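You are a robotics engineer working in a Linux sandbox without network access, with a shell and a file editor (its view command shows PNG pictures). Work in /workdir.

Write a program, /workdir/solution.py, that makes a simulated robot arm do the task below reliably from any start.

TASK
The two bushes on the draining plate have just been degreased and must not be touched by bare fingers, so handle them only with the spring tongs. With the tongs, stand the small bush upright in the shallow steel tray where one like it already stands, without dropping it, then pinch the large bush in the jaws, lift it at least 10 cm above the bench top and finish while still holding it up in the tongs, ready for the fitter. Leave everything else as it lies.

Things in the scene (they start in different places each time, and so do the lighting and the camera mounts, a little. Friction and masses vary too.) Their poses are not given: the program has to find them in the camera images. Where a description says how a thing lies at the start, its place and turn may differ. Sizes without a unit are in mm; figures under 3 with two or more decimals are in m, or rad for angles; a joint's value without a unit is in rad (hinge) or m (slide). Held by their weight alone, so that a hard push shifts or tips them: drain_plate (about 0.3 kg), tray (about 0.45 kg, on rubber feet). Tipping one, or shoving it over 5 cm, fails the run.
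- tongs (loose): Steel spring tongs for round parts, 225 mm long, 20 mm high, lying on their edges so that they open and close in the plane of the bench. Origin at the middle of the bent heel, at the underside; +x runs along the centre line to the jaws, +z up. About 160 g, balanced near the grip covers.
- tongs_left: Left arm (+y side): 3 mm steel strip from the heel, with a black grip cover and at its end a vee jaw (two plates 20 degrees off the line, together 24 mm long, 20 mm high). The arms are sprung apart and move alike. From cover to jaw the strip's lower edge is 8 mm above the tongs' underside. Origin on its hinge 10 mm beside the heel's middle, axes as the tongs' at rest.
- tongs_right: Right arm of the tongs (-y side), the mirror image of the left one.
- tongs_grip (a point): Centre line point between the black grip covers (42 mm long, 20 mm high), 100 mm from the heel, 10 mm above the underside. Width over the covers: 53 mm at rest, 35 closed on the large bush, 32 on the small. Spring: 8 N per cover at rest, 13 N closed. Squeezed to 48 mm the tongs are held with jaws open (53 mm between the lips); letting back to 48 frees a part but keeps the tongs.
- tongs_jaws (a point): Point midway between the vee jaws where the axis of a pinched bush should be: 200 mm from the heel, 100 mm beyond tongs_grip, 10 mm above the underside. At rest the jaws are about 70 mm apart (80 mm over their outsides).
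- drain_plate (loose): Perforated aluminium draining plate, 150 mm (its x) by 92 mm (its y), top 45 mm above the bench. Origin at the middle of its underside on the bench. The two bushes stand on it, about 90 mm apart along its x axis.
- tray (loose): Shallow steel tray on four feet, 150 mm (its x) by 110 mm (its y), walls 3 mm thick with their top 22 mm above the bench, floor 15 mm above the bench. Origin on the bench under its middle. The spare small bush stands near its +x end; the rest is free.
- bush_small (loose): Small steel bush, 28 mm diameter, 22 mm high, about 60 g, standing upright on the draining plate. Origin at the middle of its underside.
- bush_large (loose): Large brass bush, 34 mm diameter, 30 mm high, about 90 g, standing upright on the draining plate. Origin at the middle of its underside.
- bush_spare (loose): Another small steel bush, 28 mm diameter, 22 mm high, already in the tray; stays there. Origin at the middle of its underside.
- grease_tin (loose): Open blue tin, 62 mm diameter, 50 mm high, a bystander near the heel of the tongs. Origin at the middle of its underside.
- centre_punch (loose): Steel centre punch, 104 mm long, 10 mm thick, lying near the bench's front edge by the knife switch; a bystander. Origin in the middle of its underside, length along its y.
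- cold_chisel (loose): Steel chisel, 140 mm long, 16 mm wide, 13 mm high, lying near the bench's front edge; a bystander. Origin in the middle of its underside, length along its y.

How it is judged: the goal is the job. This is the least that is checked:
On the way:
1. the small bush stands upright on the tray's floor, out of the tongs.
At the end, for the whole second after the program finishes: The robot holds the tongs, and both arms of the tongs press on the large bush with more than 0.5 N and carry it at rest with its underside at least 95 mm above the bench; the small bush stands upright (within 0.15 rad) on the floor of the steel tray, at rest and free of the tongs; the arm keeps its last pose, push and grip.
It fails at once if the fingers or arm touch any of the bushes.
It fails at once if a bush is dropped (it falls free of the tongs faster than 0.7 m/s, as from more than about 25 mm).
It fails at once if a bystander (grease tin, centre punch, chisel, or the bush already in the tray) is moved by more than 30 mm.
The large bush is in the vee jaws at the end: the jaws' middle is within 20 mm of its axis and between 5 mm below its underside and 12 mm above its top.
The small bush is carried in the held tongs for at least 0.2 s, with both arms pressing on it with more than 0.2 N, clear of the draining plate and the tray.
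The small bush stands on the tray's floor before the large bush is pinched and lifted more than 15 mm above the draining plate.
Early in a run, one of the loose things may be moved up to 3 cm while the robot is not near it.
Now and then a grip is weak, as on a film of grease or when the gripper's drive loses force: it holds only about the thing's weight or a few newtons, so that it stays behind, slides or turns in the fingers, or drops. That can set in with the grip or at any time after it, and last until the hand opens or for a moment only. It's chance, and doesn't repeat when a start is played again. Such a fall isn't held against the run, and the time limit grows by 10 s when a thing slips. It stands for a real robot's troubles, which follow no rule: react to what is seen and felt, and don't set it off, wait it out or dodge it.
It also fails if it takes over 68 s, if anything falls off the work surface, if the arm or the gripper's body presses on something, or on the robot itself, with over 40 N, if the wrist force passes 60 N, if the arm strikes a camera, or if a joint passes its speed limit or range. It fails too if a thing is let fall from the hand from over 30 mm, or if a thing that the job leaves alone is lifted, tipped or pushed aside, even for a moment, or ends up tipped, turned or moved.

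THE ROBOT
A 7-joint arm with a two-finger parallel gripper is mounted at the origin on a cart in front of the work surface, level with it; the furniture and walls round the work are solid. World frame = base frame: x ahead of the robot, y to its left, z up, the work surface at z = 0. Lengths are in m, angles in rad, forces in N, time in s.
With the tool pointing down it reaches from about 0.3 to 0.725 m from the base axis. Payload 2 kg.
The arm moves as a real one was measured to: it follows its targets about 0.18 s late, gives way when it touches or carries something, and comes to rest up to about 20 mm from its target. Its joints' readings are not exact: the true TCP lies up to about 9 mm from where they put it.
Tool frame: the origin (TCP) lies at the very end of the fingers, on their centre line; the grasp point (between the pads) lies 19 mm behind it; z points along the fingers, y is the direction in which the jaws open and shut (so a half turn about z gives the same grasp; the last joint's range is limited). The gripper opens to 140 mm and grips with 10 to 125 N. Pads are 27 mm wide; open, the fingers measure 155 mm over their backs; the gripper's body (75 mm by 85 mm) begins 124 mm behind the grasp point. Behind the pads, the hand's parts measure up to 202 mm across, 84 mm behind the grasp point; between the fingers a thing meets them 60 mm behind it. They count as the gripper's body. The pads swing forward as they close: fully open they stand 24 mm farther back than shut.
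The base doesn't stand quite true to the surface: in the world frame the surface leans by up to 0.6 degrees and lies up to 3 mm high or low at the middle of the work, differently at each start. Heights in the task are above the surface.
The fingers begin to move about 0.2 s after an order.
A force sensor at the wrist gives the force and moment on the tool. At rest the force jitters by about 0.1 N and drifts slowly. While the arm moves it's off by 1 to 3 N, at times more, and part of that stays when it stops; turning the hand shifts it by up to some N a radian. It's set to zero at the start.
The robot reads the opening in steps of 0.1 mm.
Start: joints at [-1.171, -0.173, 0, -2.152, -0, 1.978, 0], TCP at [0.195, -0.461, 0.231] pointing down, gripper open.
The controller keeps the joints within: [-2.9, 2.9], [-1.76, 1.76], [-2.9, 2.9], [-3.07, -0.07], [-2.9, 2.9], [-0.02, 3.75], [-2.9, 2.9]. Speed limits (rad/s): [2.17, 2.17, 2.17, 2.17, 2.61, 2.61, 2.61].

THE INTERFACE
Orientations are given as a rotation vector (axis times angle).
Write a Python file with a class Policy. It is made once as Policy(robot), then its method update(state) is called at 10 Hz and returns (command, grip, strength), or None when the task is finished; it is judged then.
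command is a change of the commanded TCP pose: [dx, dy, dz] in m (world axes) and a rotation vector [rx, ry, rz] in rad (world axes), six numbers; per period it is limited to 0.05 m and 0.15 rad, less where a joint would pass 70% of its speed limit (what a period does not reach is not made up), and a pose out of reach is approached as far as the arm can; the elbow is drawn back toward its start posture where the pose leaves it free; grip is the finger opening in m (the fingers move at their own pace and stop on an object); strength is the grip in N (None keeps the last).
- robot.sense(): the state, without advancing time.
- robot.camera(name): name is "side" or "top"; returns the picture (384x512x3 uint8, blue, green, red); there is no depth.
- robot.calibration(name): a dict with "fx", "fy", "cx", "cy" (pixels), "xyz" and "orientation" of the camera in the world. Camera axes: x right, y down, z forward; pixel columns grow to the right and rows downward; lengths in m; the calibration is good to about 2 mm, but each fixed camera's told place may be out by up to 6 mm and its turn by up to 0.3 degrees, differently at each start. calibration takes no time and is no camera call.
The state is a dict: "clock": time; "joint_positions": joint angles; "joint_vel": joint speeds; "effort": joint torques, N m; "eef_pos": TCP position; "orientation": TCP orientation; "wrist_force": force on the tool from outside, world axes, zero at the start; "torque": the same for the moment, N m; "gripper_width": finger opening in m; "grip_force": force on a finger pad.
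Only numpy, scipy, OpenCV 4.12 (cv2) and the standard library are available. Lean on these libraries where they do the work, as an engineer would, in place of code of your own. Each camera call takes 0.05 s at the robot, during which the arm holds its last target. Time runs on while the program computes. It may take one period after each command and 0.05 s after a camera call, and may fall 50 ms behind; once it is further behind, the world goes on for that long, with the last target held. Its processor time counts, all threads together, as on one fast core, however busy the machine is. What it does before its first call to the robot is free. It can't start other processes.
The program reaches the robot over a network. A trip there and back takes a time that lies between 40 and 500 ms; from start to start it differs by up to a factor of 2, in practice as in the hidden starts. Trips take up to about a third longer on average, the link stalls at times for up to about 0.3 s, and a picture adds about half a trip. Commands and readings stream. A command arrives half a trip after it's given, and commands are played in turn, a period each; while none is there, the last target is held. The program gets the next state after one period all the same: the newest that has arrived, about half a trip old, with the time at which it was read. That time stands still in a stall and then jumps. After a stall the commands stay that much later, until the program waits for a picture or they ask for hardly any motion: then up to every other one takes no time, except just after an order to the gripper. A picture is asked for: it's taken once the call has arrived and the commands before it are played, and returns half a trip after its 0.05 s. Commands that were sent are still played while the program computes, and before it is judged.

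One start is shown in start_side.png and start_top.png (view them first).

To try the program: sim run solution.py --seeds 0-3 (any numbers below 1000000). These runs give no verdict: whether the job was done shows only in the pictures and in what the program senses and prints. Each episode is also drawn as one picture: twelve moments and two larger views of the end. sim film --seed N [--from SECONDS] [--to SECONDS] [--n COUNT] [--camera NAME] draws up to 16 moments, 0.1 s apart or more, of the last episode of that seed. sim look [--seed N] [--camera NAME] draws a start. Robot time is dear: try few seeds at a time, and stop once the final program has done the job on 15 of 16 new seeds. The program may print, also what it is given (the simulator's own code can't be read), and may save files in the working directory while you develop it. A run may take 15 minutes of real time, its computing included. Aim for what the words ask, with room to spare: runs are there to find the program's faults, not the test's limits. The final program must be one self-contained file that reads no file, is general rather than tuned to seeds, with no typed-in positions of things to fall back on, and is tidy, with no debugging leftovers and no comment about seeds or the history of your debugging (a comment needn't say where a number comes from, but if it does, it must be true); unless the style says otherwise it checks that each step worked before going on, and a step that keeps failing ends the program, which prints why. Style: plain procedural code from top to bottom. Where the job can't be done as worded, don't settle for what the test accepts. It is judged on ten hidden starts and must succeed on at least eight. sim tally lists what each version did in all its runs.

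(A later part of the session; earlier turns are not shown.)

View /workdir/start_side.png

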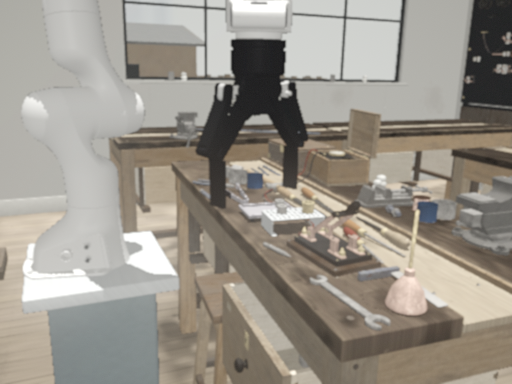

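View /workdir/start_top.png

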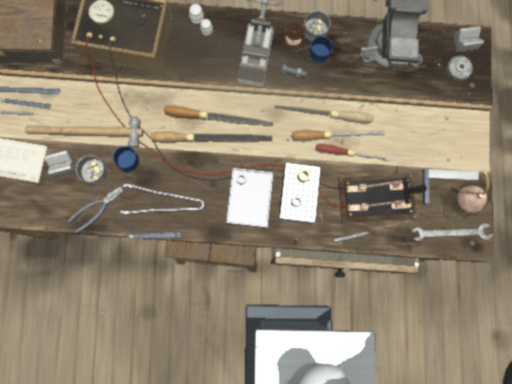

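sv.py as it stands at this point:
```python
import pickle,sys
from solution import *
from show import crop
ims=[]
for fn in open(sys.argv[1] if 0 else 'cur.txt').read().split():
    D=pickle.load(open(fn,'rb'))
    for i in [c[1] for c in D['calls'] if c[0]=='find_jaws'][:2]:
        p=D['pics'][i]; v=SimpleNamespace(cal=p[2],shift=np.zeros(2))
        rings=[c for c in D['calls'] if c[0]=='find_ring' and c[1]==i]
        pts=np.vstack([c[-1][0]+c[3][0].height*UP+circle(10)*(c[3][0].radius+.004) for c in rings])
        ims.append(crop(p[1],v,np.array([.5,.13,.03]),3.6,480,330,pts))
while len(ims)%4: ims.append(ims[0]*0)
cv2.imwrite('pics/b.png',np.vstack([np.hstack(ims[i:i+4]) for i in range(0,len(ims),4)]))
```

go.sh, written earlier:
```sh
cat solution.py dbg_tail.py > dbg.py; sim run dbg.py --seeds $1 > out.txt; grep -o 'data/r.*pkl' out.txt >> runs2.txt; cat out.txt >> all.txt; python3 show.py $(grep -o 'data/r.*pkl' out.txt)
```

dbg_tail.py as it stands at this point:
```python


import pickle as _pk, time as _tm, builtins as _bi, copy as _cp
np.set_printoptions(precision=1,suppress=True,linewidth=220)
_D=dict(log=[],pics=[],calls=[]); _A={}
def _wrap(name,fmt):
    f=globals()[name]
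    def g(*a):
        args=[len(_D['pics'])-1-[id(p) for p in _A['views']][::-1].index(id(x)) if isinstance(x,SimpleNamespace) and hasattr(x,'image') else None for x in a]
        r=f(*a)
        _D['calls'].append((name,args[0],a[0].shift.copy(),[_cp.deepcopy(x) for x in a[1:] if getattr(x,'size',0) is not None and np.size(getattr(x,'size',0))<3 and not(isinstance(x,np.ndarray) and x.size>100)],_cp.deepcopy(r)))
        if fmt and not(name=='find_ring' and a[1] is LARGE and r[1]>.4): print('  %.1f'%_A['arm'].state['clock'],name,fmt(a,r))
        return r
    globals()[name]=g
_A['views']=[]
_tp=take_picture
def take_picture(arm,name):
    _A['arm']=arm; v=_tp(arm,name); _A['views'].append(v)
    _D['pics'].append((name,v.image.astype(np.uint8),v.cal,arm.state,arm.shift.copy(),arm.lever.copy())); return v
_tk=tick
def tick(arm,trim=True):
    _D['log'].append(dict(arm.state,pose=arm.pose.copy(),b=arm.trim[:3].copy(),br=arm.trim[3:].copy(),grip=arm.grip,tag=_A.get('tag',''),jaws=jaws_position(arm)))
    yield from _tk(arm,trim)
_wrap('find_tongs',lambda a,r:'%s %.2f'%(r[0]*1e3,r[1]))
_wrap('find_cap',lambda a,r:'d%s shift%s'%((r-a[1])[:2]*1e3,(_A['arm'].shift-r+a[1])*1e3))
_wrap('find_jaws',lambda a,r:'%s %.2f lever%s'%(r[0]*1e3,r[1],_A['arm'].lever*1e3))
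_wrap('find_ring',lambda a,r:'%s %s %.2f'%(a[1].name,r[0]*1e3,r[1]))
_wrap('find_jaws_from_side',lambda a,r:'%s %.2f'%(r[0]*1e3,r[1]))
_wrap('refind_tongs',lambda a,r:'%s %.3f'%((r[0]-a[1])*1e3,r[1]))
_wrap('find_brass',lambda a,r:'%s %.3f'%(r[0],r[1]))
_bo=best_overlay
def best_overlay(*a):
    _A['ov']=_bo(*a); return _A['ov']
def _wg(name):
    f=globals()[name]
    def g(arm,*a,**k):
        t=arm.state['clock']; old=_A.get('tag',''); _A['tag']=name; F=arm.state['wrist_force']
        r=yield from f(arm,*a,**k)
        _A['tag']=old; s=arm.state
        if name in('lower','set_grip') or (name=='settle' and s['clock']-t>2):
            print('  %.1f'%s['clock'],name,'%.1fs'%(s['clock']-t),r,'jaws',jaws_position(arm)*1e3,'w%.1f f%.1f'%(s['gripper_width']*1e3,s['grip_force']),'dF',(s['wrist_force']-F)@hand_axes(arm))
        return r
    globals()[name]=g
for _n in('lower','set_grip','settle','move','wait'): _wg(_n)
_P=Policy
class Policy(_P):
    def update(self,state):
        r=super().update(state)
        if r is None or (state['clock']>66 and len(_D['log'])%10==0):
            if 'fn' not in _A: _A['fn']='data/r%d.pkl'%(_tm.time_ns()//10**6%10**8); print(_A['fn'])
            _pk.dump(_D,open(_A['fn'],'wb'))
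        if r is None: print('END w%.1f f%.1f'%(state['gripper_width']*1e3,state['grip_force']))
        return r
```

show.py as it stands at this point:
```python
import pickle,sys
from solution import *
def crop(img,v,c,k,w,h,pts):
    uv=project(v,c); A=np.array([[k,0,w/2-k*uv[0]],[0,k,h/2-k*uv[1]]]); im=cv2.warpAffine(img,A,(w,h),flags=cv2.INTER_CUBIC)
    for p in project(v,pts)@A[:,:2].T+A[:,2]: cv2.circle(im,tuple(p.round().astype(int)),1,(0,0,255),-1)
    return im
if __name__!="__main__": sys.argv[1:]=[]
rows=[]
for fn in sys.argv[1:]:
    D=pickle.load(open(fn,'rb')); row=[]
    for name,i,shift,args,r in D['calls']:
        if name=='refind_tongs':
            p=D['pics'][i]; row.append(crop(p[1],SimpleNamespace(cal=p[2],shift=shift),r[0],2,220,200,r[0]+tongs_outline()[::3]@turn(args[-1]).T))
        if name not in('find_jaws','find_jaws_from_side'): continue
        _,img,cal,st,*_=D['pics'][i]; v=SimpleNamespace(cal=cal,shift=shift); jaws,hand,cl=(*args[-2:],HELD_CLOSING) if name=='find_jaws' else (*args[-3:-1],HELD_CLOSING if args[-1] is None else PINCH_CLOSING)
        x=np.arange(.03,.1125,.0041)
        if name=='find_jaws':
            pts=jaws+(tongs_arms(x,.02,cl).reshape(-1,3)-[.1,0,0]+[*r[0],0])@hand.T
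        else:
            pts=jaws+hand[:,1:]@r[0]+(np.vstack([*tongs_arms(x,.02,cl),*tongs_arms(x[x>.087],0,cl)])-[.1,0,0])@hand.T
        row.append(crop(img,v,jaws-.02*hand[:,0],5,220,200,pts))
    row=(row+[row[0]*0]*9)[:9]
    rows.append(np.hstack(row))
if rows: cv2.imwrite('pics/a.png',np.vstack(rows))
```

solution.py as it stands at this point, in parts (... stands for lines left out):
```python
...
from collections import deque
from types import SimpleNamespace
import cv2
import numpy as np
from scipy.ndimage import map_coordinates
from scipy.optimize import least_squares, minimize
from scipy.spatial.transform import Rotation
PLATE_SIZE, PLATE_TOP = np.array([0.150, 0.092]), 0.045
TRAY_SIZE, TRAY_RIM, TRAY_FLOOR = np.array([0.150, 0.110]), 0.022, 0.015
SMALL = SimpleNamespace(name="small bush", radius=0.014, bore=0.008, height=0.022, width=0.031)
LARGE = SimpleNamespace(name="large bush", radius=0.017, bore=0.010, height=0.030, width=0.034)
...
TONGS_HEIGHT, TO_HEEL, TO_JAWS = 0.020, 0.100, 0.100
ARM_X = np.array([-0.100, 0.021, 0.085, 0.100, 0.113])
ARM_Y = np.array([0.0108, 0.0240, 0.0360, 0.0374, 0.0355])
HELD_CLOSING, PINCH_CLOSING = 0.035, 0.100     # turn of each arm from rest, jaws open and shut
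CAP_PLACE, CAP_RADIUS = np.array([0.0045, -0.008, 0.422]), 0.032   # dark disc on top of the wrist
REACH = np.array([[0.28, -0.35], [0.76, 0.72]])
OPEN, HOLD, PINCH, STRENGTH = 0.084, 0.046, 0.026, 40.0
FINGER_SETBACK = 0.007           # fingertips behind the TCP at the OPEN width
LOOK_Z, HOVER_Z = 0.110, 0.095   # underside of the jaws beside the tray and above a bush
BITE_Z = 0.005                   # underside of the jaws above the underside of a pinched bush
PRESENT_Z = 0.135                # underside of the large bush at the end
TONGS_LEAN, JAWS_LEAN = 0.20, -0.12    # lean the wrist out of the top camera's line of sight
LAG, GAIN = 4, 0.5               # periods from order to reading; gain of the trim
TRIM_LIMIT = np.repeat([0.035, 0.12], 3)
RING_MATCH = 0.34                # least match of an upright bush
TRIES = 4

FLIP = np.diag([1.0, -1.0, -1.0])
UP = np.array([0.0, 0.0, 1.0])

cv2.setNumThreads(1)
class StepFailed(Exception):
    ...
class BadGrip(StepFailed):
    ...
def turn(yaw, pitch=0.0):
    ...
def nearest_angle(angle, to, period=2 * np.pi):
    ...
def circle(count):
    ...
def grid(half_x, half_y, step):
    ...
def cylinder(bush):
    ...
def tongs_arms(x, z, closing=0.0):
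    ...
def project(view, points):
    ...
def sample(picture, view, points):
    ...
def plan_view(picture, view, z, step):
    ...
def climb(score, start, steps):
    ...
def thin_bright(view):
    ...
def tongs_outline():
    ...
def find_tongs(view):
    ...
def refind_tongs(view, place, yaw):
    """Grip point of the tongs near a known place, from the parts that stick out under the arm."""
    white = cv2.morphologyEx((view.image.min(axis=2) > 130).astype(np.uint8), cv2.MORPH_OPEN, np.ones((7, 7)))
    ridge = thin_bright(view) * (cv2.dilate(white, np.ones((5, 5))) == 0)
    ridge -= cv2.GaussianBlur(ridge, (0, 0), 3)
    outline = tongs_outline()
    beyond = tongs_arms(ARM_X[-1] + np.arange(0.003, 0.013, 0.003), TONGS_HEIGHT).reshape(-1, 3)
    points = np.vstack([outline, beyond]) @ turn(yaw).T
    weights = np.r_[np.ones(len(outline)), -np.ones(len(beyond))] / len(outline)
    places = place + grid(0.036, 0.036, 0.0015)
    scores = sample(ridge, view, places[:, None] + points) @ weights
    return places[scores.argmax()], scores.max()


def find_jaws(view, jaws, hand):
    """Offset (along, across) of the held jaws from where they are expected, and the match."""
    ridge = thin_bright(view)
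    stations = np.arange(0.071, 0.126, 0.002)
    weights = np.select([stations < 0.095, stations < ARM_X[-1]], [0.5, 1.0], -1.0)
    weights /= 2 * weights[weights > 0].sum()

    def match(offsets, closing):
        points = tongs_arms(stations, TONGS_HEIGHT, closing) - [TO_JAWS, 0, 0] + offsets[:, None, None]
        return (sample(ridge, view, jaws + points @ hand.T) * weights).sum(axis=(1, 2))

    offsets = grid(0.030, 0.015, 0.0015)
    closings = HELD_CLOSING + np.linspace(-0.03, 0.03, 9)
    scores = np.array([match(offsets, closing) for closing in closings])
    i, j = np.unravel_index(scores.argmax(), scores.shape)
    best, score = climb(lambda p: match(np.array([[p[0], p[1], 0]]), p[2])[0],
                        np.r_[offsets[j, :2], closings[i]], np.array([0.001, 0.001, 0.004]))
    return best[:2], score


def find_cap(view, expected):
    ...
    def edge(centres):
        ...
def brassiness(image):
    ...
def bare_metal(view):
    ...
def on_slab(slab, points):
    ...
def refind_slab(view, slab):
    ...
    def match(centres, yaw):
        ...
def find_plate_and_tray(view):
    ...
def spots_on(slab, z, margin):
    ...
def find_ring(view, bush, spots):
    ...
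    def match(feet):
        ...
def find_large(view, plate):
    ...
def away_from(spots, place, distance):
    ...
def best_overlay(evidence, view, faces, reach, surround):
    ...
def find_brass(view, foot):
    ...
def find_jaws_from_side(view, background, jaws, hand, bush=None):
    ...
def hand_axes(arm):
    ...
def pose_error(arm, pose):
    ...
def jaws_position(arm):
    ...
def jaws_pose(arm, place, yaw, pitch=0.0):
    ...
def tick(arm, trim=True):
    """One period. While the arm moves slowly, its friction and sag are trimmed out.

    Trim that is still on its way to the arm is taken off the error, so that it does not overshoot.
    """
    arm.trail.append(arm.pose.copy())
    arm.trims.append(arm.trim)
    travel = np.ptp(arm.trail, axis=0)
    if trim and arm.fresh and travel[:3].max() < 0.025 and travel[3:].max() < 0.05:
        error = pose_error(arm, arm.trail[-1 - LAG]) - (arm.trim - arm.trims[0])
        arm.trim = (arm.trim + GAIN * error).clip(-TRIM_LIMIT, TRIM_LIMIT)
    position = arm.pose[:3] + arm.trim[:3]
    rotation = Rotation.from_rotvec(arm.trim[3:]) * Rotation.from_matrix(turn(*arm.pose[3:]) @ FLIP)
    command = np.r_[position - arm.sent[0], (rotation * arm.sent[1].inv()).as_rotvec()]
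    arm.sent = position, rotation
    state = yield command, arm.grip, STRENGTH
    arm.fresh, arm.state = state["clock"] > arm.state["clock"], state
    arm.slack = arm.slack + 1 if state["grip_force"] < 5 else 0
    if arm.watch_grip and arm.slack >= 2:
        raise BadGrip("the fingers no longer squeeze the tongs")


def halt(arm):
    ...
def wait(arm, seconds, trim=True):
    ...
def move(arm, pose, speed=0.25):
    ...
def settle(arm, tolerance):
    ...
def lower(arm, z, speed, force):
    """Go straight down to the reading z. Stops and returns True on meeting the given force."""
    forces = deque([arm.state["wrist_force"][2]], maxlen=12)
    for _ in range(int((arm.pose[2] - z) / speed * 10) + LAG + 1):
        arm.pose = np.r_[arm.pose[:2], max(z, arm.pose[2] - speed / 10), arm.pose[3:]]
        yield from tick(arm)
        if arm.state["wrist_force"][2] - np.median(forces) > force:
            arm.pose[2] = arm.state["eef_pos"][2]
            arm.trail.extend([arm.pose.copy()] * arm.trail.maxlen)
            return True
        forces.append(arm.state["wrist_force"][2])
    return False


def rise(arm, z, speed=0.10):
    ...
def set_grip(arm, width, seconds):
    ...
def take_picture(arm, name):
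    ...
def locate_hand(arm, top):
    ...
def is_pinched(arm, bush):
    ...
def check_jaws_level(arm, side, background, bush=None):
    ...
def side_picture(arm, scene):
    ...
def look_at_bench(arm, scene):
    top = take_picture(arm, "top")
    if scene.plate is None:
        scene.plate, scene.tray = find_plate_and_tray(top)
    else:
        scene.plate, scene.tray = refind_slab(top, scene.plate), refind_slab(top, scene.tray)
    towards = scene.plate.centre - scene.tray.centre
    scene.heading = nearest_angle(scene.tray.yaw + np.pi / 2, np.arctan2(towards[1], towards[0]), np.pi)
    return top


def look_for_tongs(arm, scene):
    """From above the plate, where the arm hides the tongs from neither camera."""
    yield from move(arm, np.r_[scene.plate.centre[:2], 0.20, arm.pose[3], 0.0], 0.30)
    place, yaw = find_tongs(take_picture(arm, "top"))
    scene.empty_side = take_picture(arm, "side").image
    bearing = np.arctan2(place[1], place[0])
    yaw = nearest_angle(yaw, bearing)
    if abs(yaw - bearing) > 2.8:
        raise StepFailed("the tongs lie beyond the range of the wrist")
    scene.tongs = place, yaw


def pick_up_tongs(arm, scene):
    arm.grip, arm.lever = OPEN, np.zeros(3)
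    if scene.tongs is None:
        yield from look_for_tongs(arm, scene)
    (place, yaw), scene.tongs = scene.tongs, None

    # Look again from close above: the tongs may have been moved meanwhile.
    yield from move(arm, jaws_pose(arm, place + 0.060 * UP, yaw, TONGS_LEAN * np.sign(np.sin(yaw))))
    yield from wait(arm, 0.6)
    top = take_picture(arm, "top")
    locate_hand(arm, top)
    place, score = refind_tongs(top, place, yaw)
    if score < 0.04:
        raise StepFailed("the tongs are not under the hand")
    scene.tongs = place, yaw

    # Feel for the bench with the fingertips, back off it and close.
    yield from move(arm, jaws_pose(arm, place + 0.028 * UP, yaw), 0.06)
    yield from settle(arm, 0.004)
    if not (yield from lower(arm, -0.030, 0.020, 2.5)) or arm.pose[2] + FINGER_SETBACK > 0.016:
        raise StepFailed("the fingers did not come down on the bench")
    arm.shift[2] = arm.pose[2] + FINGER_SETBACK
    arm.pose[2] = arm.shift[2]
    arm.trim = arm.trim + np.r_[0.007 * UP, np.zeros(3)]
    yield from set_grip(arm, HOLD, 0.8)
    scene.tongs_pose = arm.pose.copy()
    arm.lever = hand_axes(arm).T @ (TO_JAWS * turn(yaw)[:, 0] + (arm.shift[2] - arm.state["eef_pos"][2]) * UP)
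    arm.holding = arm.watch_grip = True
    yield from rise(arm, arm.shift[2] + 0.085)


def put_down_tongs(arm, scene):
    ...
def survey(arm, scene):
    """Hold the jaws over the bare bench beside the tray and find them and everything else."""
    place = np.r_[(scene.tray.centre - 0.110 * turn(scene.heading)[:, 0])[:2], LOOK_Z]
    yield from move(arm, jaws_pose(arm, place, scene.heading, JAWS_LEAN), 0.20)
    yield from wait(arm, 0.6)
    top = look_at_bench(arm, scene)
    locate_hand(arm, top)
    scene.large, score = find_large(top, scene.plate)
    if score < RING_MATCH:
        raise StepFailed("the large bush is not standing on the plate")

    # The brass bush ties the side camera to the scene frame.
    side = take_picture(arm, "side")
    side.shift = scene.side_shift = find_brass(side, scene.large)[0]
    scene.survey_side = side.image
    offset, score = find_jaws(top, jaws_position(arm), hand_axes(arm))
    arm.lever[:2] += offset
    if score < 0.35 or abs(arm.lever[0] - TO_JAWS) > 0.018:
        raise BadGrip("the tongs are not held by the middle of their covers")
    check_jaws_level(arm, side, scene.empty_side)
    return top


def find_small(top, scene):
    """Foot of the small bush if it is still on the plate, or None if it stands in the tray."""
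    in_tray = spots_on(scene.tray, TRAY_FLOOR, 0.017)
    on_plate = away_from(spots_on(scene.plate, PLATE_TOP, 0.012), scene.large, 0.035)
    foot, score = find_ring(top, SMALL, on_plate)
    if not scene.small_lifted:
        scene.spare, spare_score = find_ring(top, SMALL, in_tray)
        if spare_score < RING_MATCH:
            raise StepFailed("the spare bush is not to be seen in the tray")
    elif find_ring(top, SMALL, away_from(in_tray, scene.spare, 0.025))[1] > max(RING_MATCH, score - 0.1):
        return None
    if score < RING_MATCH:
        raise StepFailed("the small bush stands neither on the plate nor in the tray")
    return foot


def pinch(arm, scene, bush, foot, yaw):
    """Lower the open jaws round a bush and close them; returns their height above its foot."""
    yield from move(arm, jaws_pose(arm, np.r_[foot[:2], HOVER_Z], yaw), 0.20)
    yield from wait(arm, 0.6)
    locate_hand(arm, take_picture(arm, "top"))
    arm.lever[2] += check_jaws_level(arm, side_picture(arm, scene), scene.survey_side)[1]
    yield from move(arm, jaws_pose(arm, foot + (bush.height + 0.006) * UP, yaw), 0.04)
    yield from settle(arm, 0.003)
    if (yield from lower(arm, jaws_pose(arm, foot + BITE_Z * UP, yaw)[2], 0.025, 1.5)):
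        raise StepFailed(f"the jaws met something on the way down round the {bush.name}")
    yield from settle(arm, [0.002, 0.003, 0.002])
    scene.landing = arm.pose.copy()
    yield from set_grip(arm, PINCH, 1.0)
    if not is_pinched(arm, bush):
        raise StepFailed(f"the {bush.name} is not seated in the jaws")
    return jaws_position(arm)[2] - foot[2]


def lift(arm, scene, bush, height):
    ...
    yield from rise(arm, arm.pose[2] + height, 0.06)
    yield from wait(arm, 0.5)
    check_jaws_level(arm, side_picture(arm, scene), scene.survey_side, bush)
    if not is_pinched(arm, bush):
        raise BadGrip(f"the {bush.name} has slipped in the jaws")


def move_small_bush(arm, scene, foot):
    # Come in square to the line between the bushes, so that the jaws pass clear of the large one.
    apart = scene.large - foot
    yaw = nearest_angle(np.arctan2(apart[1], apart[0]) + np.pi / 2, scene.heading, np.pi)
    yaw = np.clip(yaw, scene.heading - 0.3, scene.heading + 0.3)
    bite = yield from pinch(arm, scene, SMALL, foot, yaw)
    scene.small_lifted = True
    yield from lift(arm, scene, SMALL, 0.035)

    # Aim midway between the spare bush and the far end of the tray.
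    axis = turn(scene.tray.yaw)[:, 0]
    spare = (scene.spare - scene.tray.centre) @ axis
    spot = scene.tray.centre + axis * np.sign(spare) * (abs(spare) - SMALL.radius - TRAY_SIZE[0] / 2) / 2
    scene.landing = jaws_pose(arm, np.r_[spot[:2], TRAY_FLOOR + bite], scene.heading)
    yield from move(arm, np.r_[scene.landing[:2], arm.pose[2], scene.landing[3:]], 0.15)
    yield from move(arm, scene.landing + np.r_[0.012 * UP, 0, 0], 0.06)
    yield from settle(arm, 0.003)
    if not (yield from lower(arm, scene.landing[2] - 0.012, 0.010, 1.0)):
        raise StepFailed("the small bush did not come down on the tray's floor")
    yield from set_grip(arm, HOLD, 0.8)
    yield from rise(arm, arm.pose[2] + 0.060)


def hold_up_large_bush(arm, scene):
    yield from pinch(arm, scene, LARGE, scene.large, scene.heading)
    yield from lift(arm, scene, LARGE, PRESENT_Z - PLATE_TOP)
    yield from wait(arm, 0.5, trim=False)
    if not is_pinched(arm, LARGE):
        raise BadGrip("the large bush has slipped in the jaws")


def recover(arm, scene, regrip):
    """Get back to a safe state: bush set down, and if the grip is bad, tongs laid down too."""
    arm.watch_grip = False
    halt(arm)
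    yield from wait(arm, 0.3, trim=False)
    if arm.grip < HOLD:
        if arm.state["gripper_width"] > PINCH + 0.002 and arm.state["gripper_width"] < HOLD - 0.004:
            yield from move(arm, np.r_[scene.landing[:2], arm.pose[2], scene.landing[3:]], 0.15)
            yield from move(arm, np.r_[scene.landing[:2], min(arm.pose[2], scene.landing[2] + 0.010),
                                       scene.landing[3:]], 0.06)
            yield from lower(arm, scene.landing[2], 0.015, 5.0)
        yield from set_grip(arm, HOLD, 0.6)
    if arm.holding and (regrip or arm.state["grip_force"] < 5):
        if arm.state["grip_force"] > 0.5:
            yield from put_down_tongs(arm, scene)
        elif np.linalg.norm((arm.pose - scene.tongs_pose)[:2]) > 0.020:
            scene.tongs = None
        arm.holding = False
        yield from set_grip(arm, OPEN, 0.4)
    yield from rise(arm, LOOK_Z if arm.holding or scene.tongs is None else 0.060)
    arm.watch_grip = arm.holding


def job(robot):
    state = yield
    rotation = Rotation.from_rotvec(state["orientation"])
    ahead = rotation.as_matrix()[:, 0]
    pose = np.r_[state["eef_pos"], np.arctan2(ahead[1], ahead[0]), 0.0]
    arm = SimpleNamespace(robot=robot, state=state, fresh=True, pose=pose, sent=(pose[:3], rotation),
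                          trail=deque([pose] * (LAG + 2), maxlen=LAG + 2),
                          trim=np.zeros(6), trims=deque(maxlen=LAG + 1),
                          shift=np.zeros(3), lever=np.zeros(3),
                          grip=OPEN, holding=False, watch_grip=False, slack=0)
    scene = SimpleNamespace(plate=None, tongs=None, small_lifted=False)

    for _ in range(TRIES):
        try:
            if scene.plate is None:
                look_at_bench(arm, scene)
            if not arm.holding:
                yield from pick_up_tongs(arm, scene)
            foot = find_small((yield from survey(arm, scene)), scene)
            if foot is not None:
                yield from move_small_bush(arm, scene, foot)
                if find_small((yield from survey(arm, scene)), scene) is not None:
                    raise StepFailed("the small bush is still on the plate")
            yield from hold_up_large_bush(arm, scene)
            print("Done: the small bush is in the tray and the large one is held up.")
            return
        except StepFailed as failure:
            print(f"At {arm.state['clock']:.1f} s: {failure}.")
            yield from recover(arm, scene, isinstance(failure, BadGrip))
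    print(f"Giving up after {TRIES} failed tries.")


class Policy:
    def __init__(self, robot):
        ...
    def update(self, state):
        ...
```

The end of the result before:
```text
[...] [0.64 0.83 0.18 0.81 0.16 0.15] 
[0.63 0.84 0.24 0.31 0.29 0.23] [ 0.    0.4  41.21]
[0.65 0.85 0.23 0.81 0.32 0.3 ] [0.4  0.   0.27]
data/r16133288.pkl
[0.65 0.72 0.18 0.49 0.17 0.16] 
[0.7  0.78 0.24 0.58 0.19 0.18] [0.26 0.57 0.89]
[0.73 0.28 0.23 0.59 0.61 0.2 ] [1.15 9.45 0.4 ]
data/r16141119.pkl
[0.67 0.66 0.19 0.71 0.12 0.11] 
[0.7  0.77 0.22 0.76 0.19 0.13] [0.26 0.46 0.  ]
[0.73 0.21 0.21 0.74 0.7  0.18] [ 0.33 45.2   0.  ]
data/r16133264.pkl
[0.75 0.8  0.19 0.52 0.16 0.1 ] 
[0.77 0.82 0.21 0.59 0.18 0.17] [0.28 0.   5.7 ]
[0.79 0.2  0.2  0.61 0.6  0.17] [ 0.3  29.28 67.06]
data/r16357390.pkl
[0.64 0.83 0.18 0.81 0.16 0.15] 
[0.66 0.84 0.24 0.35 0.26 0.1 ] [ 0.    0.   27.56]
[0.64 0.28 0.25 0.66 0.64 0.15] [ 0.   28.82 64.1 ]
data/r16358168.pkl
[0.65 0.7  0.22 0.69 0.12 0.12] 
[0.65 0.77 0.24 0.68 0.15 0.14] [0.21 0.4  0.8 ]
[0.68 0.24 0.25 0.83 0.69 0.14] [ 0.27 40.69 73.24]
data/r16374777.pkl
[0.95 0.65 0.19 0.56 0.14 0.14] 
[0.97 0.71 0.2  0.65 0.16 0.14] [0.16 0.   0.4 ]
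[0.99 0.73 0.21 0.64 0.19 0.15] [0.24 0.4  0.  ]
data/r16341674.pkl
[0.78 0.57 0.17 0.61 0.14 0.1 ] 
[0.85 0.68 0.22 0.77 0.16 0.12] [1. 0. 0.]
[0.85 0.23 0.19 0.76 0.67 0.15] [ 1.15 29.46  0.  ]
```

```bash
cd /workdir; python3 - <<'E'
s=open('solution.py').read()
def between(a,b,new):
    global s
    i=s.index(a); j=s.index(b,i); s=s[:i]+new+s[j:]
def rep(a,b):
    global s
    assert a in s,a
    s=s.replace(a,b)
rep("RING_MATCH = 0.34 ","RING_MATCH = 0.42 ")
rep("TRIES = 4","TRIES = 6")
between('    points = np.vstack([outline, beyond])','def find_jaws(','''    points = np.vstack([outline, beyond])
    weights = np.r_[np.ones(len(outline)), -np.ones(len(beyond))] / len(outline)

    def match(places, angle):
        return sample(ridge, view, places[:, None] + points @ turn(angle).T) @ weights

    places = place + grid(0.039, 0.039, 0.0015)
    (x, y, yaw), score = climb(lambda p: match(np.array([[p[0], p[1], 0]]), p[2])[0],
                               np.r_[places[match(places, yaw).argmax(), :2], yaw], np.array([0.001, 0.001, 0.02]))
    if score < 0.12:
        raise StepFailed("the tongs are not under the hand")
    return np.array([x, y, 0.0]), yaw


''')
rep('"""Grip point of the tongs near a known place, from the parts that stick out under the arm."""','"""Grip point and yaw of the tongs near a known place, from the part that the arm leaves in view."""')
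between('    place, score = refind_tongs','\n    # Feel for','''    scene.tongs = place, yaw = refind_tongs(top, place, yaw)
''')
rep('raise BadGrip("the fingers no longer squeeze the tongs")','raise StepFailed("the fingers no longer squeeze the tongs")')
between('    forces = deque([arm','def rise(','''    forces = [arm.state["wrist_force"][2]] * 3
    for _ in range(int((arm.pose[2] - z) / speed * 10) + LAG + 1):
        arm.pose = np.r_[arm.pose[:2], max(z, arm.pose[2] - speed / 10), arm.pose[3:]]
        yield from tick(arm)
        forces.append(arm.state["wrist_force"][2])
        if np.mean(forces[-2:]) - np.median(forces[-16:-2]) > force:
            halt(arm, [2])
            return True
    return False


''')
between('def halt(','def wait(','''def halt(arm, axes):
    """Along these axes, make the arm's present position its target."""
    arm.pose = arm.pose.copy()
    arm.pose[axes] = arm.state["eef_pos"][axes]
    arm.trail.extend([arm.pose.copy()] * arm.trail.maxlen)


''')
rep("    halt(arm)\n","    halt(arm, [0, 1, 2])\n")
between("    towards = scene.plate","def look_for_tongs",'''    towards = scene.plate.centre - scene.tray.centre
    scene.heading = nearest_angle(scene.tray.yaw + np.pi / 2, np.arctan2(towards[1], towards[0]), np.pi)

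    # The spare bush is kept in the tray's own axes, for the views in which a shadow hides it.
    if not scene.small_lifted:
        foot, score = find_ring(top, SMALL, spots_on(scene.tray, TRAY_FLOOR, 0.017))
        if score > RING_MATCH:
            scene.spare = (foot - scene.tray.centre) @ turn(scene.tray.yaw)
    return top


''')
rep("    yield from move(arm, jaws_pose(arm, place, scene.heading, JAWS_LEAN), 0.20)","    lean = JAWS_LEANS[scene.failures % 2]      # after a failure the arm's shadow falls elsewhere\n    yield from move(arm, jaws_pose(arm, place, scene.heading, lean), 0.20)")
rep("TONGS_LEAN, JAWS_LEAN = 0.20, -0.12    # lean","TONGS_LEAN, JAWS_LEANS = 0.20, (-0.12, -0.21)   # lean")
rep("> 0.018:","> 0.020:")
between("    in_tray = spots_on","def pinch(",'''    if scene.spare is None:
        raise StepFailed("the spare bush is not to be seen in the tray")
    on_plate = away_from(spots_on(scene.plate, PLATE_TOP, 0.012), scene.large, 0.035)
    foot, score = find_ring(top, SMALL, on_plate)
    if scene.small_lifted:
        in_tray = away_from(spots_on(scene.tray, TRAY_FLOOR, 0.017), on_slab(scene.tray, scene.spare), 0.026)
        if find_ring(top, SMALL, in_tray)[1] > max(RING_MATCH, score):
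            return None
    if score < RING_MATCH:
        raise StepFailed("the small bush is seen upright neither on the plate nor in the tray")
    return foot


''')
rep("    arm.lever[2] += check_jaws_level(arm, side_picture(arm, scene), scene.survey_side)[1]\n","""    across, up = check_jaws_level(arm, side_picture(arm, scene), scene.survey_side)
    arm.lever += [0.0, across / 2, up]      # across, the two cameras are trusted alike
""")
between("def lift(","def move_small_bush",'''def check_carried(arm, scene, bush):
    """See that the lifted bush has come along, with the tongs still level."""
    yield from wait(arm, 0.5)
    check_jaws_level(arm, side_picture(arm, scene), scene.survey_side, bush)
    if not is_pinched(arm, bush):
        raise BadGrip(f"the {bush.name} has slipped in the jaws")


''')
rep("    yield from lift(arm, scene, SMALL, 0.035)\n","    yield from rise(arm, arm.pose[2] + 0.035, 0.06)\n    yield from check_carried(arm, scene, SMALL)\n")
between("    axis = turn(scene.tray.yaw)","    scene.landing = jaws_pose","""    middle = (scene.spare[0] - np.sign(scene.spare[0]) * (SMALL.radius + TRAY_SIZE[0] / 2)) / 2
    spot = on_slab(scene.tray, np.array([middle, 0.0, 0.0]))
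""")
between("    yield from lift(arm, scene, LARGE","def recover(","""    yield from rise(arm, arm.pose[2] + PRESENT_Z - PLATE_TOP, 0.07)
    yield from check_carried(arm, scene, LARGE)
    yield from check_carried(arm, scene, LARGE)      # again, in case it is slipping slowly


""")
rep("plate=None, tongs=None, small_lifted=False)","plate=None, spare=None, tongs=None, small_lifted=False)")
rep("    for _ in range(TRIES):","    for scene.failures in range(TRIES):")
open('solution.py','w').write(s)
t=open('dbg_tail.py').read()
t=t.replace("'%s %.3f'%((r[0]-a[1])*1e3,r[1])","'%s dyaw %.3f sc %.2f'%((r[0]-a[1])*1e3,r[1]-a[2],_A['cl'][1])")
t+='''
_cl=climb
def climb(*a):
    _A['cl']=_cl(*a); return _A['cl']
'''
t=t.replace("_wrap('find_brass',lambda a,r:'%s %.3f'%(r[0],r[1]))","_wrap('find_brass',None)").replace("_wrap('find_cap',lambda a,r:'d%s shift%s'%((r-a[1])[:2]*1e3,(_A['arm'].shift-r+a[1])*1e3))","_wrap('find_cap',None)").replace("r[1]>.4)","r[1]>.55)")
open('dbg_tail.py','w').write(t)
E
sed -i 's/turn(args\[-1\])/turn(r[1])/' show.py; sh go.sh 10,20-24; cat out.txt; grep -o 'data/r.*pkl' out.txt > cur.txt; python3 sv.py
```

View /workdir/pics/a.png

```text
seed 10: ran (48.01 s, 0.76 s of it while the program computed)
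  peaks (forces smoothed over 0.04 s; joint_speed as a share of its limit): {'wrist_N': 6.77, 'joint_speed': 0.59}
  printed:
      0.1 find_ring small bush [510.6 198.3  15. ] 0.56
      2.9 find_tongs [530.1 371.8   0. ] 2.13
      7.5 refind_tongs [  6.7 -20.1   0. ] dyaw 0.003 sc 0.23
      11.2 lower 2.0s True jaws [535.2 350.7  -2.3] w84.0 f2.2 dF [0.4 0.9 4.6]
      12.5 set_grip 1.3s None jaws [540.3 354.    1.5] w46.4 f9.0 dF [-0.2 -1.  -3.4]
      18.5 find_ring small bush [510.7 198.6  15. ] 0.65
      18.7 find_jaws [ 2.4 -2.1] 0.66 lever[100.    0.1  -1.5]
      18.7 find_jaws_from_side [-3.5  0.3] 0.67
      18.7 find_ring small bush [479.   43.6  45. ] 0.72
      21.5 find_jaws_from_side [-0.1  2.1] 0.77
      24.5 lower 1.4s False jaws [480.   44.   50.7] w46.4 f8.9 dF [ 0.1  0.1 -0.1]
      26.1 set_grip 1.5s None jaws [479.8  44.9  50.1] w30.3 f39.8 dF [0.1 0.1 0.1]
      27.6 find_jaws_from_side [ 0. -0.] 0.68
      32.5 lower 1.7s True jaws [442.7 211.4  20.5] w30.3 f39.8 dF [ 0.4 -0.2  1.1]
      33.8 set_grip 1.3s None jaws [443.3 210.9  19.4] w46.1 f9.0 dF [-0.2 -0.1 -0.7]
      36.7 find_jaws [-0.2  0.4] 0.67 lever[102.4  -2.    0.6]
      36.7 find_jaws_from_side [-2.7 -2.2] 0.64
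      36.7 find_ring small bush [516.8  62.7  45. ] 0.21
      36.7 find_ring small bush [440.6 213.   15. ] 0.68
      39.6 find_jaws_from_side [-2.4 -0.5] 0.85
      42.2 lower 1.7s False jaws [558.3  18.5  50.6] w46.1 f9.0 dF [-0.2  0.1 -0.1]
      43.8 set_grip 1.5s None jaws [558.9  19.   50. ] w33.3 f39.7 dF [0.3 0.2 0.5]
      46.0 find_jaws_from_side [ 4.2 -1.8] 0.76
      46.7 find_jaws_from_side [ 4.2 -2.4] 0.76
    Done: the small bush is in the tray and the large one is held up.
    data/r16989793.pkl
    END w33.3 f39.6
seed 20: ran (46.83 s, 0.79 s of it while the program computed)
  peaks (forces smoothed over 0.04 s; joint_speed as a share of its limit): {'wrist_N': 8.99, 'joint_speed': 0.6}
  printed:
      0.1 find_ring small bush [495.9 152.6  15. ] 0.36
      2.7 find_tongs [543.5 361.6   0. ] 2.12
      7.2 refind_tongs [ 0.9 -1.7  0. ] dyaw 0.002 sc 0.19
      10.5 lower 2.0s True jaws [544.3 360.   -3.5] w84.0 f3.3 dF [0.3 3.4 7.3]
      11.8 set_grip 1.3s None jaws [547.3 362.7   1.1] w46.4 f9.3 dF [ 0.2 -3.2 -6.2]
      17.6 find_ring small bush [506.1 181.7  15. ] 0.87
      17.9 find_jaws [11.6 -2.8] 0.71 lever[100.    0.   -1.4]
      17.9 find_jaws_from_side [ 1.1 -8.1] 0.74
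      17.9 find_ring small bush [515.5  10.5  45. ] 0.84
      20.7 find_jaws_from_side [ 0.1 -4.9] 0.92
      23.1 lower 1.4s False jaws [513.4  11.5  49.8] w46.4 f9.3 dF [-0.4  0.6  0.4]
      24.7 set_grip 1.5s None jaws [513.8  11.6  49.3] w30.7 f40.4 dF [ 0.  -0.3  0.1]
      26.2 find_jaws_from_side [ 2.9 -1. ] 0.88
      31.4 lower 1.9s True jaws [440.2 182.8  16.9] w30.7 f40.3 dF [ 0.2 -0.5  1.6]
      32.7 set_grip 1.3s None jaws [440.5 182.2  16.4] w46.1 f9.3 dF [-0.3  0.3 -0.9]
      35.7 find_jaws [-5.5 -1.3] 0.73 lever[111.6  -2.8  -6.3]
      35.7 find_jaws_from_side [ 4.1 -4.5] 0.71
      35.7 find_ring small bush [500.   -8.8  45. ] 0.26
      35.7 find_ring small bush [438.9 182.9  15. ] 1.04
      38.4 find_jaws_from_side [ 4.  -0.6] 0.86
      41.0 lower 1.7s False jaws [455.9  19.   50.8] w46.1 f9.3 dF [-0.5  0.2  0.2]
      42.6 set_grip 1.5s None jaws [456.8  19.4  50.7] w33.7 f39.3 dF [-0.1  0.1 -0.2]
      44.9 find_jaws_from_side [-7.9  5.2] 0.64
      45.5 find_jaws_from_side [-4.   0.5] 0.64
    Done: the small bush is in the tray and the large one is held up.
    data/r16995764.pkl
    END w33.6 f39.2
seed 21: ran (43.07 s, 0.85 s of it while the program computed)
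  peaks (forces smoothed over 0.04 s; joint_speed as a share of its limit): {'wrist_N': 9.01, 'joint_speed': 0.47}
  printed:
      0.1 find_ring small bush [515.1 245.7  15. ] 0.74
      2.6 find_tongs [486.8 424.8   0. ] 4.91
      5.6 refind_tongs [ 16.1 -25.6   0. ] dyaw 0.004 sc 0.29
      9.5 lower 2.0s True jaws [501.1 398.3  -3.4] w84.0 f3.0 dF [ 1.2 -3.2  7.2]
      10.8 set_grip 1.3s None jaws [507.7 402.6   0.9] w46.4 f9.9 dF [-1.1  2.7 -6.1]
      13.3 find_ring small bush [515.1 245.9  15. ] 0.76
      13.5 find_jaws [6.7 0.4] 0.64 lever[100.    0.   -0.2]
      13.5 find_jaws_from_side [-0.1 -1.6] 0.53
      13.5 find_ring small bush [512.5  29.   45. ] 0.76
      16.3 find_jaws_from_side [-4.3 -1.4] 0.62
      19.0 lower 1.4s False jaws [513.1  29.2  50.8] w46.4 f9.7 dF [0.2 0.1 0.5]
      20.6 set_grip 1.5s None jaws [513.9  29.7  50.5] w30.6 f40.0 dF [0.1 0.2 0.2]
      22.1 find_jaws_from_side [ 0.9 -1.5] 0.75
      27.2 lower 1.7s True jaws [446.5 224.1  19.5] w30.6 f39.9 dF [ 0.  -0.3  1.3]
      28.5 set_grip 1.3s None jaws [446.8 223.4  19.6] w46.1 f9.9 dF [ 0.3  0.1 -1. ]
      31.4 find_jaws [-1.2  3.5] 0.67 lever[106.7  -1.7  -1.6]
      31.4 find_jaws_from_side [-0.1 -1.6] 0.46
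      31.4 find_ring small bush [528.5   4.8  45. ] 0.23
      31.4 find_ring small bush [450.9 225.4  15. ] 0.62
      34.4 find_jaws_from_side [-2.1  0.9] 0.65
      37.3 lower 1.7s False jaws [441.1  12.6  50.5] w46.1 f9.9 dF [ 0.6  0.  -0.3]
      38.9 set_grip 1.5s None jaws [441.3  12.6  50.4] w33.5 f39.1 dF [0.1 0.1 0.1]
      41.1 find_jaws_from_side [-0.7  1.4] 0.69
      41.7 find_jaws_from_side [-0.7  0.1] 0.69
    Done: the small bush is in the tray and the large one is held up.
    data/r16995660.pkl
    END w33.5 f39.1
seed 22: ran (43.39 s, 0.92 s of it while the program computed)
  peaks (forces smoothed over 0.04 s; joint_speed as a share of its limit): {'wrist_N': 8.64, 'joint_speed': 0.45}
  printed:
      0.1 find_ring small bush [574.9 198.   15. ] 0.68
      2.8 find_tongs [488.9 397.2   0. ] 4.78
      6.0 refind_tongs [ 17.5 -10.7   0. ] dyaw 0.001 sc 0.29
      10.0 lower 2.1s True jaws [503.9 384.7  -5.8] w84.0 f3.1 dF [ 2.2 -3.1  6.3]
      11.3 set_grip 1.3s None jaws [511.5 391.1   1.4] w46.4 f10.0 dF [-2.3  3.1 -5.6]
      13.8 find_ring small bush [575.  198.5  15. ] 0.72
      14.0 find_jaws [5.6 1.9] 0.76 lever[100.   -0.   -0.3]
      14.0 find_jaws_from_side [-2.  -2.3] 0.67
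      14.0 find_ring small bush [496.5   3.7  45. ] 0.64
      16.9 find_jaws_from_side [-1.6 -2.5] 0.67
      19.6 lower 1.4s False jaws [497.2   3.9  50.5] w46.4 f9.9 dF [ 0.   0.4 -0. ]
      21.2 set_grip 1.5s None jaws [497.8   4.2  49.8] w30.5 f39.8 dF [0.1 0.1 0.2]
      22.7 find_jaws_from_side [ 0.  -1.4] 0.65
      27.6 lower 1.7s True jaws [507.6 199.6  19.6] w30.5 f39.7 dF [-0.4 -0.1  1.7]
      28.9 set_grip 1.3s None jaws [508.9 199.3  19.3] w46.1 f10.0 dF [ 0.1  0.2 -0.4]
      31.8 find_jaws [-0.5  0.7] 0.74 lever[105.6   1.   -2.9]
      31.8 find_jaws_from_side [-3.6  1.2] 0.69
      31.8 find_ring small bush [579.3 -32.5  45. ] 0.25
      31.8 find_ring small bush [506.4 198.   15. ] 0.62
      34.6 find_jaws_from_side [-1.7  0.2] 0.79
      37.6 lower 1.7s False jaws [559.6  15.8  50.1] w46.1 f10.0 dF [ 0.2 -0.1  0.8]
      39.1 set_grip 1.5s None jaws [559.9  16.5  49.6] w33.6 f39.0 dF [-0.1 -0.1  0.5]
      41.4 find_jaws_from_side [ 5.1 -2. ] 0.85
      42.1 find_jaws_from_side [ 4.2 -1.9] 0.84
    Done: the small bush is in the tray and the large one is held up.
    data/r16999144.pkl
    END w33.6 f38.9
seed 23: stopped at 68.00 s: out of time (68.0 s, 1.48 s of it while the program computed)
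  peaks (forces smoothed over 0.04 s; joint_speed as a share of its limit): {'wrist_N': 8.66, 'joint_speed': 0.45}
  printed:
      0.1 find_ring small bush [524.8 196.3  15. ] 0.90
      2.6 find_tongs [545.5 390.3   0. ] 4.89
      5.4 refind_tongs [ 1.5 -1.5  0. ] dyaw -0.015 sc 0.22
      8.8 lower 1.8s True jaws [544.3 386.7  -1.5] w84.0 f6.8 dF [ 1.4 -4.8 12.3]
      10.1 set_grip 1.3s None jaws [550.2 391.2  -1.1] w46.4 f9.9 dF [ -1.6   5.  -12.3]
      12.8 find_ring small bush [524.6 196.3  15. ] 0.93
      13.0 find_jaws [-2.3 -0.9] 0.61 lever[100.    0.    1.8]
      13.0 find_jaws_from_side [-0.9 -2.4] 0.60
      13.0 find_ring small bush [433.6  24.5  45. ] 0.36
    At 13.0 s: the small bush is seen upright neither on the plate nor in the tray.
      14.9 find_ring small bush [525.  196.2  15. ] 0.92
      15.2 find_jaws [-31.1   0.5] 0.59 lever[97.7 -0.9  1.8]
    At 15.2 s: the tongs are not held by the middle of their covers.
      19.6 lower 1.5s False jaws [557.1 325.7   2.8] w46.4 f9.9 dF [ 0.3 -0.6  0.7]
      20.5 set_grip 0.9s None jaws [558.9 327.9   3. ] w84.0 f0.0 dF [-0.2 -0.3  1.9]
      22.8 refind_tongs [ 0.5 -0.7  0. ] dyaw 0.028 sc 0.20
      26.4 lower 2.1s True jaws [546.1 387.1  -6.9] w84.0 f5.0 dF [ 1.7 -3.7  9.1]
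      27.7 set_grip 1.3s None jaws [552.2 391.3   1.3] w46.4 f9.9 dF [ -1.9   3.2 -10.3]
      30.4 find_ring small bush [524.9 196.1  15. ] 0.91
      30.6 find_jaws [0.3 1.7] 0.61 lever[100.    0.   -0.6]
      30.6 find_jaws_from_side [-1.7 -3.9] 0.59
      30.6 find_ring small bush [434.4  18.3  45. ] 0.34
    At 30.6 s: the small bush is seen upright neither on the plate nor in the tray.
      32.5 find_ring small bush [524.9 196.   15. ] 0.92
      32.8 find_jaws [-33.   -2.9] 0.59 lever[100.3   1.8  -0.6]
    At 32.8 s: the tongs are not held by the middle of their covers.
      37.2 lower 1.5s False jaws [560.  324.2   1. ] w46.4 f9.7 dF [-0.3 -0.3  3.8]
      38.1 set_grip 0.9s None jaws [561.3 325.8   1.1] w84.0 f0.0 dF [-0.2  0.5 -0.8]
      40.6 refind_tongs [ 1.1 -2.6  0. ] dyaw 0.022 sc 0.22
      44.2 lower 2.1s True jaws [547.3 384.5  -7. ] w84.0 f3.9 dF [ 2.5 -4.5  8.2]
      45.5 set_grip 1.3s None jaws [553.2 388.6   1.3] w46.4 f9.8 dF [-2.1  4.3 -9.2]
      48.2 find_ring small bush [524.6 196.3  15. ] 0.92
      48.4 find_jaws [1.2 1.2] 0.63 lever[100.    0.   -0.6]
      48.4 find_jaws_from_side [-3.4 -3.9] 0.60
      48.4 find_ring small bush [433.8  18.2  45. ] 0.37
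    At 48.4 s: the small bush is seen upright neither on the plate nor in the tray.
      50.3 find_ring small bush [524.8 196.2  15. ] 0.93
      50.5 find_jaws [-11.5  -1.2] 0.59 lever[101.2   1.2  -0.6]
      50.5 find_jaws_from_side [ 3.1 -5.7] 0.61
      50.5 find_ring small bush [430.4  25.   45. ] 0.43
      53.3 find_jaws_from_side [ 4.8 -4.1] 0.74
      56.0 lower 1.4s False jaws [430.7  25.   50.7] w46.4 f9.9 dF [-0.   0.2 -0. ]
      57.6 set_grip 1.5s None jaws [431.6  25.4  50.2] w30.0 f38.8 dF [ 0.3 -0.1  0.2]
      59.1 find_jaws_from_side [1.2 5.5] 0.44
      64.0 lower 1.7s True jaws [456.4 193.8  19.6] w30.0 f38.9 dF [ 0.2 -0.7  2.3]
      65.2 set_grip 1.3s None jaws [457.  193.5  19.5] w46.1 f9.9 dF [-0.2  0.4 -0.9]
    data/r17162474.pkl
seed 24: ran (50.45 s, 0.78 s of it while the program computed)
  peaks (forces smoothed over 0.04 s; joint_speed as a share of its limit): {'wrist_N': 8.92, 'joint_speed': 0.54}
  printed:
      0.1 find_ring small bush [549.  190.1  15. ] 0.79
      2.7 find_tongs [506.8 395.8   0. ] 2.14
      7.3 refind_tongs [ 0.8 -1.2  0. ] dyaw -0.002 sc 0.24
      10.4 lower 1.8s True jaws [507.4 395.4  -0.8] w84.0 f2.5 dF [0.2 3.9 6.1]
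      11.7 set_grip 1.3s None jaws [511.2 397.4   1.4] w46.4 f9.0 dF [ 0.1 -4.2 -4.6]
      17.8 find_ring small bush [549.2 190.2  15. ] 0.81
      18.0 find_jaws [ 4.5 -0.5] 0.74 lever[100.    0.   -1.6]
      18.0 find_jaws_from_side [-1.8 -1.5] 0.63
      18.0 find_ring small bush [558.7  15.3  45. ] 0.70
      20.8 find_jaws_from_side [1.3 3.5] 0.80
      24.3 lower 1.4s False jaws [558.6  15.   46.2] w46.4 f8.9 dF [0.1 0.2 0.4]
      26.7 settle 2.4s None jaws [561.8  15.7  48.3] w46.4 f9.0 dF [-0.2  0.4 -0. ]
      28.2 set_grip 1.5s None jaws [562.6  15.8  50. ] w30.3 f39.8 dF [ 0.3 -0.6 -0.3]
      30.0 find_jaws_from_side [ 1.4 -1.4] 0.86
      35.4 lower 1.7s True jaws [482.3 202.8  19.9] w30.3 f39.8 dF [-0.1 -0.1  0.9]
      36.7 set_grip 1.3s None jaws [483.2 203.5  19.9] w46.1 f9.1 dF [ 0.3  0.3 -0.8]
      39.5 find_jaws [ 0.  -1.4] 0.74 lever[104.5   0.2   2. ]
      39.5 find_jaws_from_side [-1.8 -2.3] 0.69
      39.5 find_ring small bush [451.  74.  45.] 0.25
      39.5 find_ring small bush [481.4 201.2  15. ] 0.78
      42.2 find_jaws_from_side [ 0.7 -3.6] 0.75
      44.6 lower 1.7s False jaws [499.6  44.4  50.6] w46.1 f9.1 dF [-0.2 -0.4  0.5]
      46.2 set_grip 1.5s None jaws [499.5  45.   50.2] w33.2 f39.9 dF [ 0.3  0.  -0.1]
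      48.5 find_jaws_from_side [0.7 0.6] 0.74
      49.1 find_jaws_from_side [-0.   0.7] 0.74
    Done: the small bush is in the tray and the large one is held up.
    data/r17131938.pkl
    END w33.2 f39.7
seed 10 drawn, picture: /workdir/pics/film_31_10.png
seed 20 drawn, picture: /workdir/pics/film_31_20.png
seed 21 drawn, picture: /workdir/pics/film_31_21.png
seed 22 drawn, picture: /workdir/pics/film_31_22.png
seed 23 drawn, picture: /workdir/pics/film_31_23.png
seed 24 drawn, picture: /workdir/pics/film_31_24.png
6 run
```

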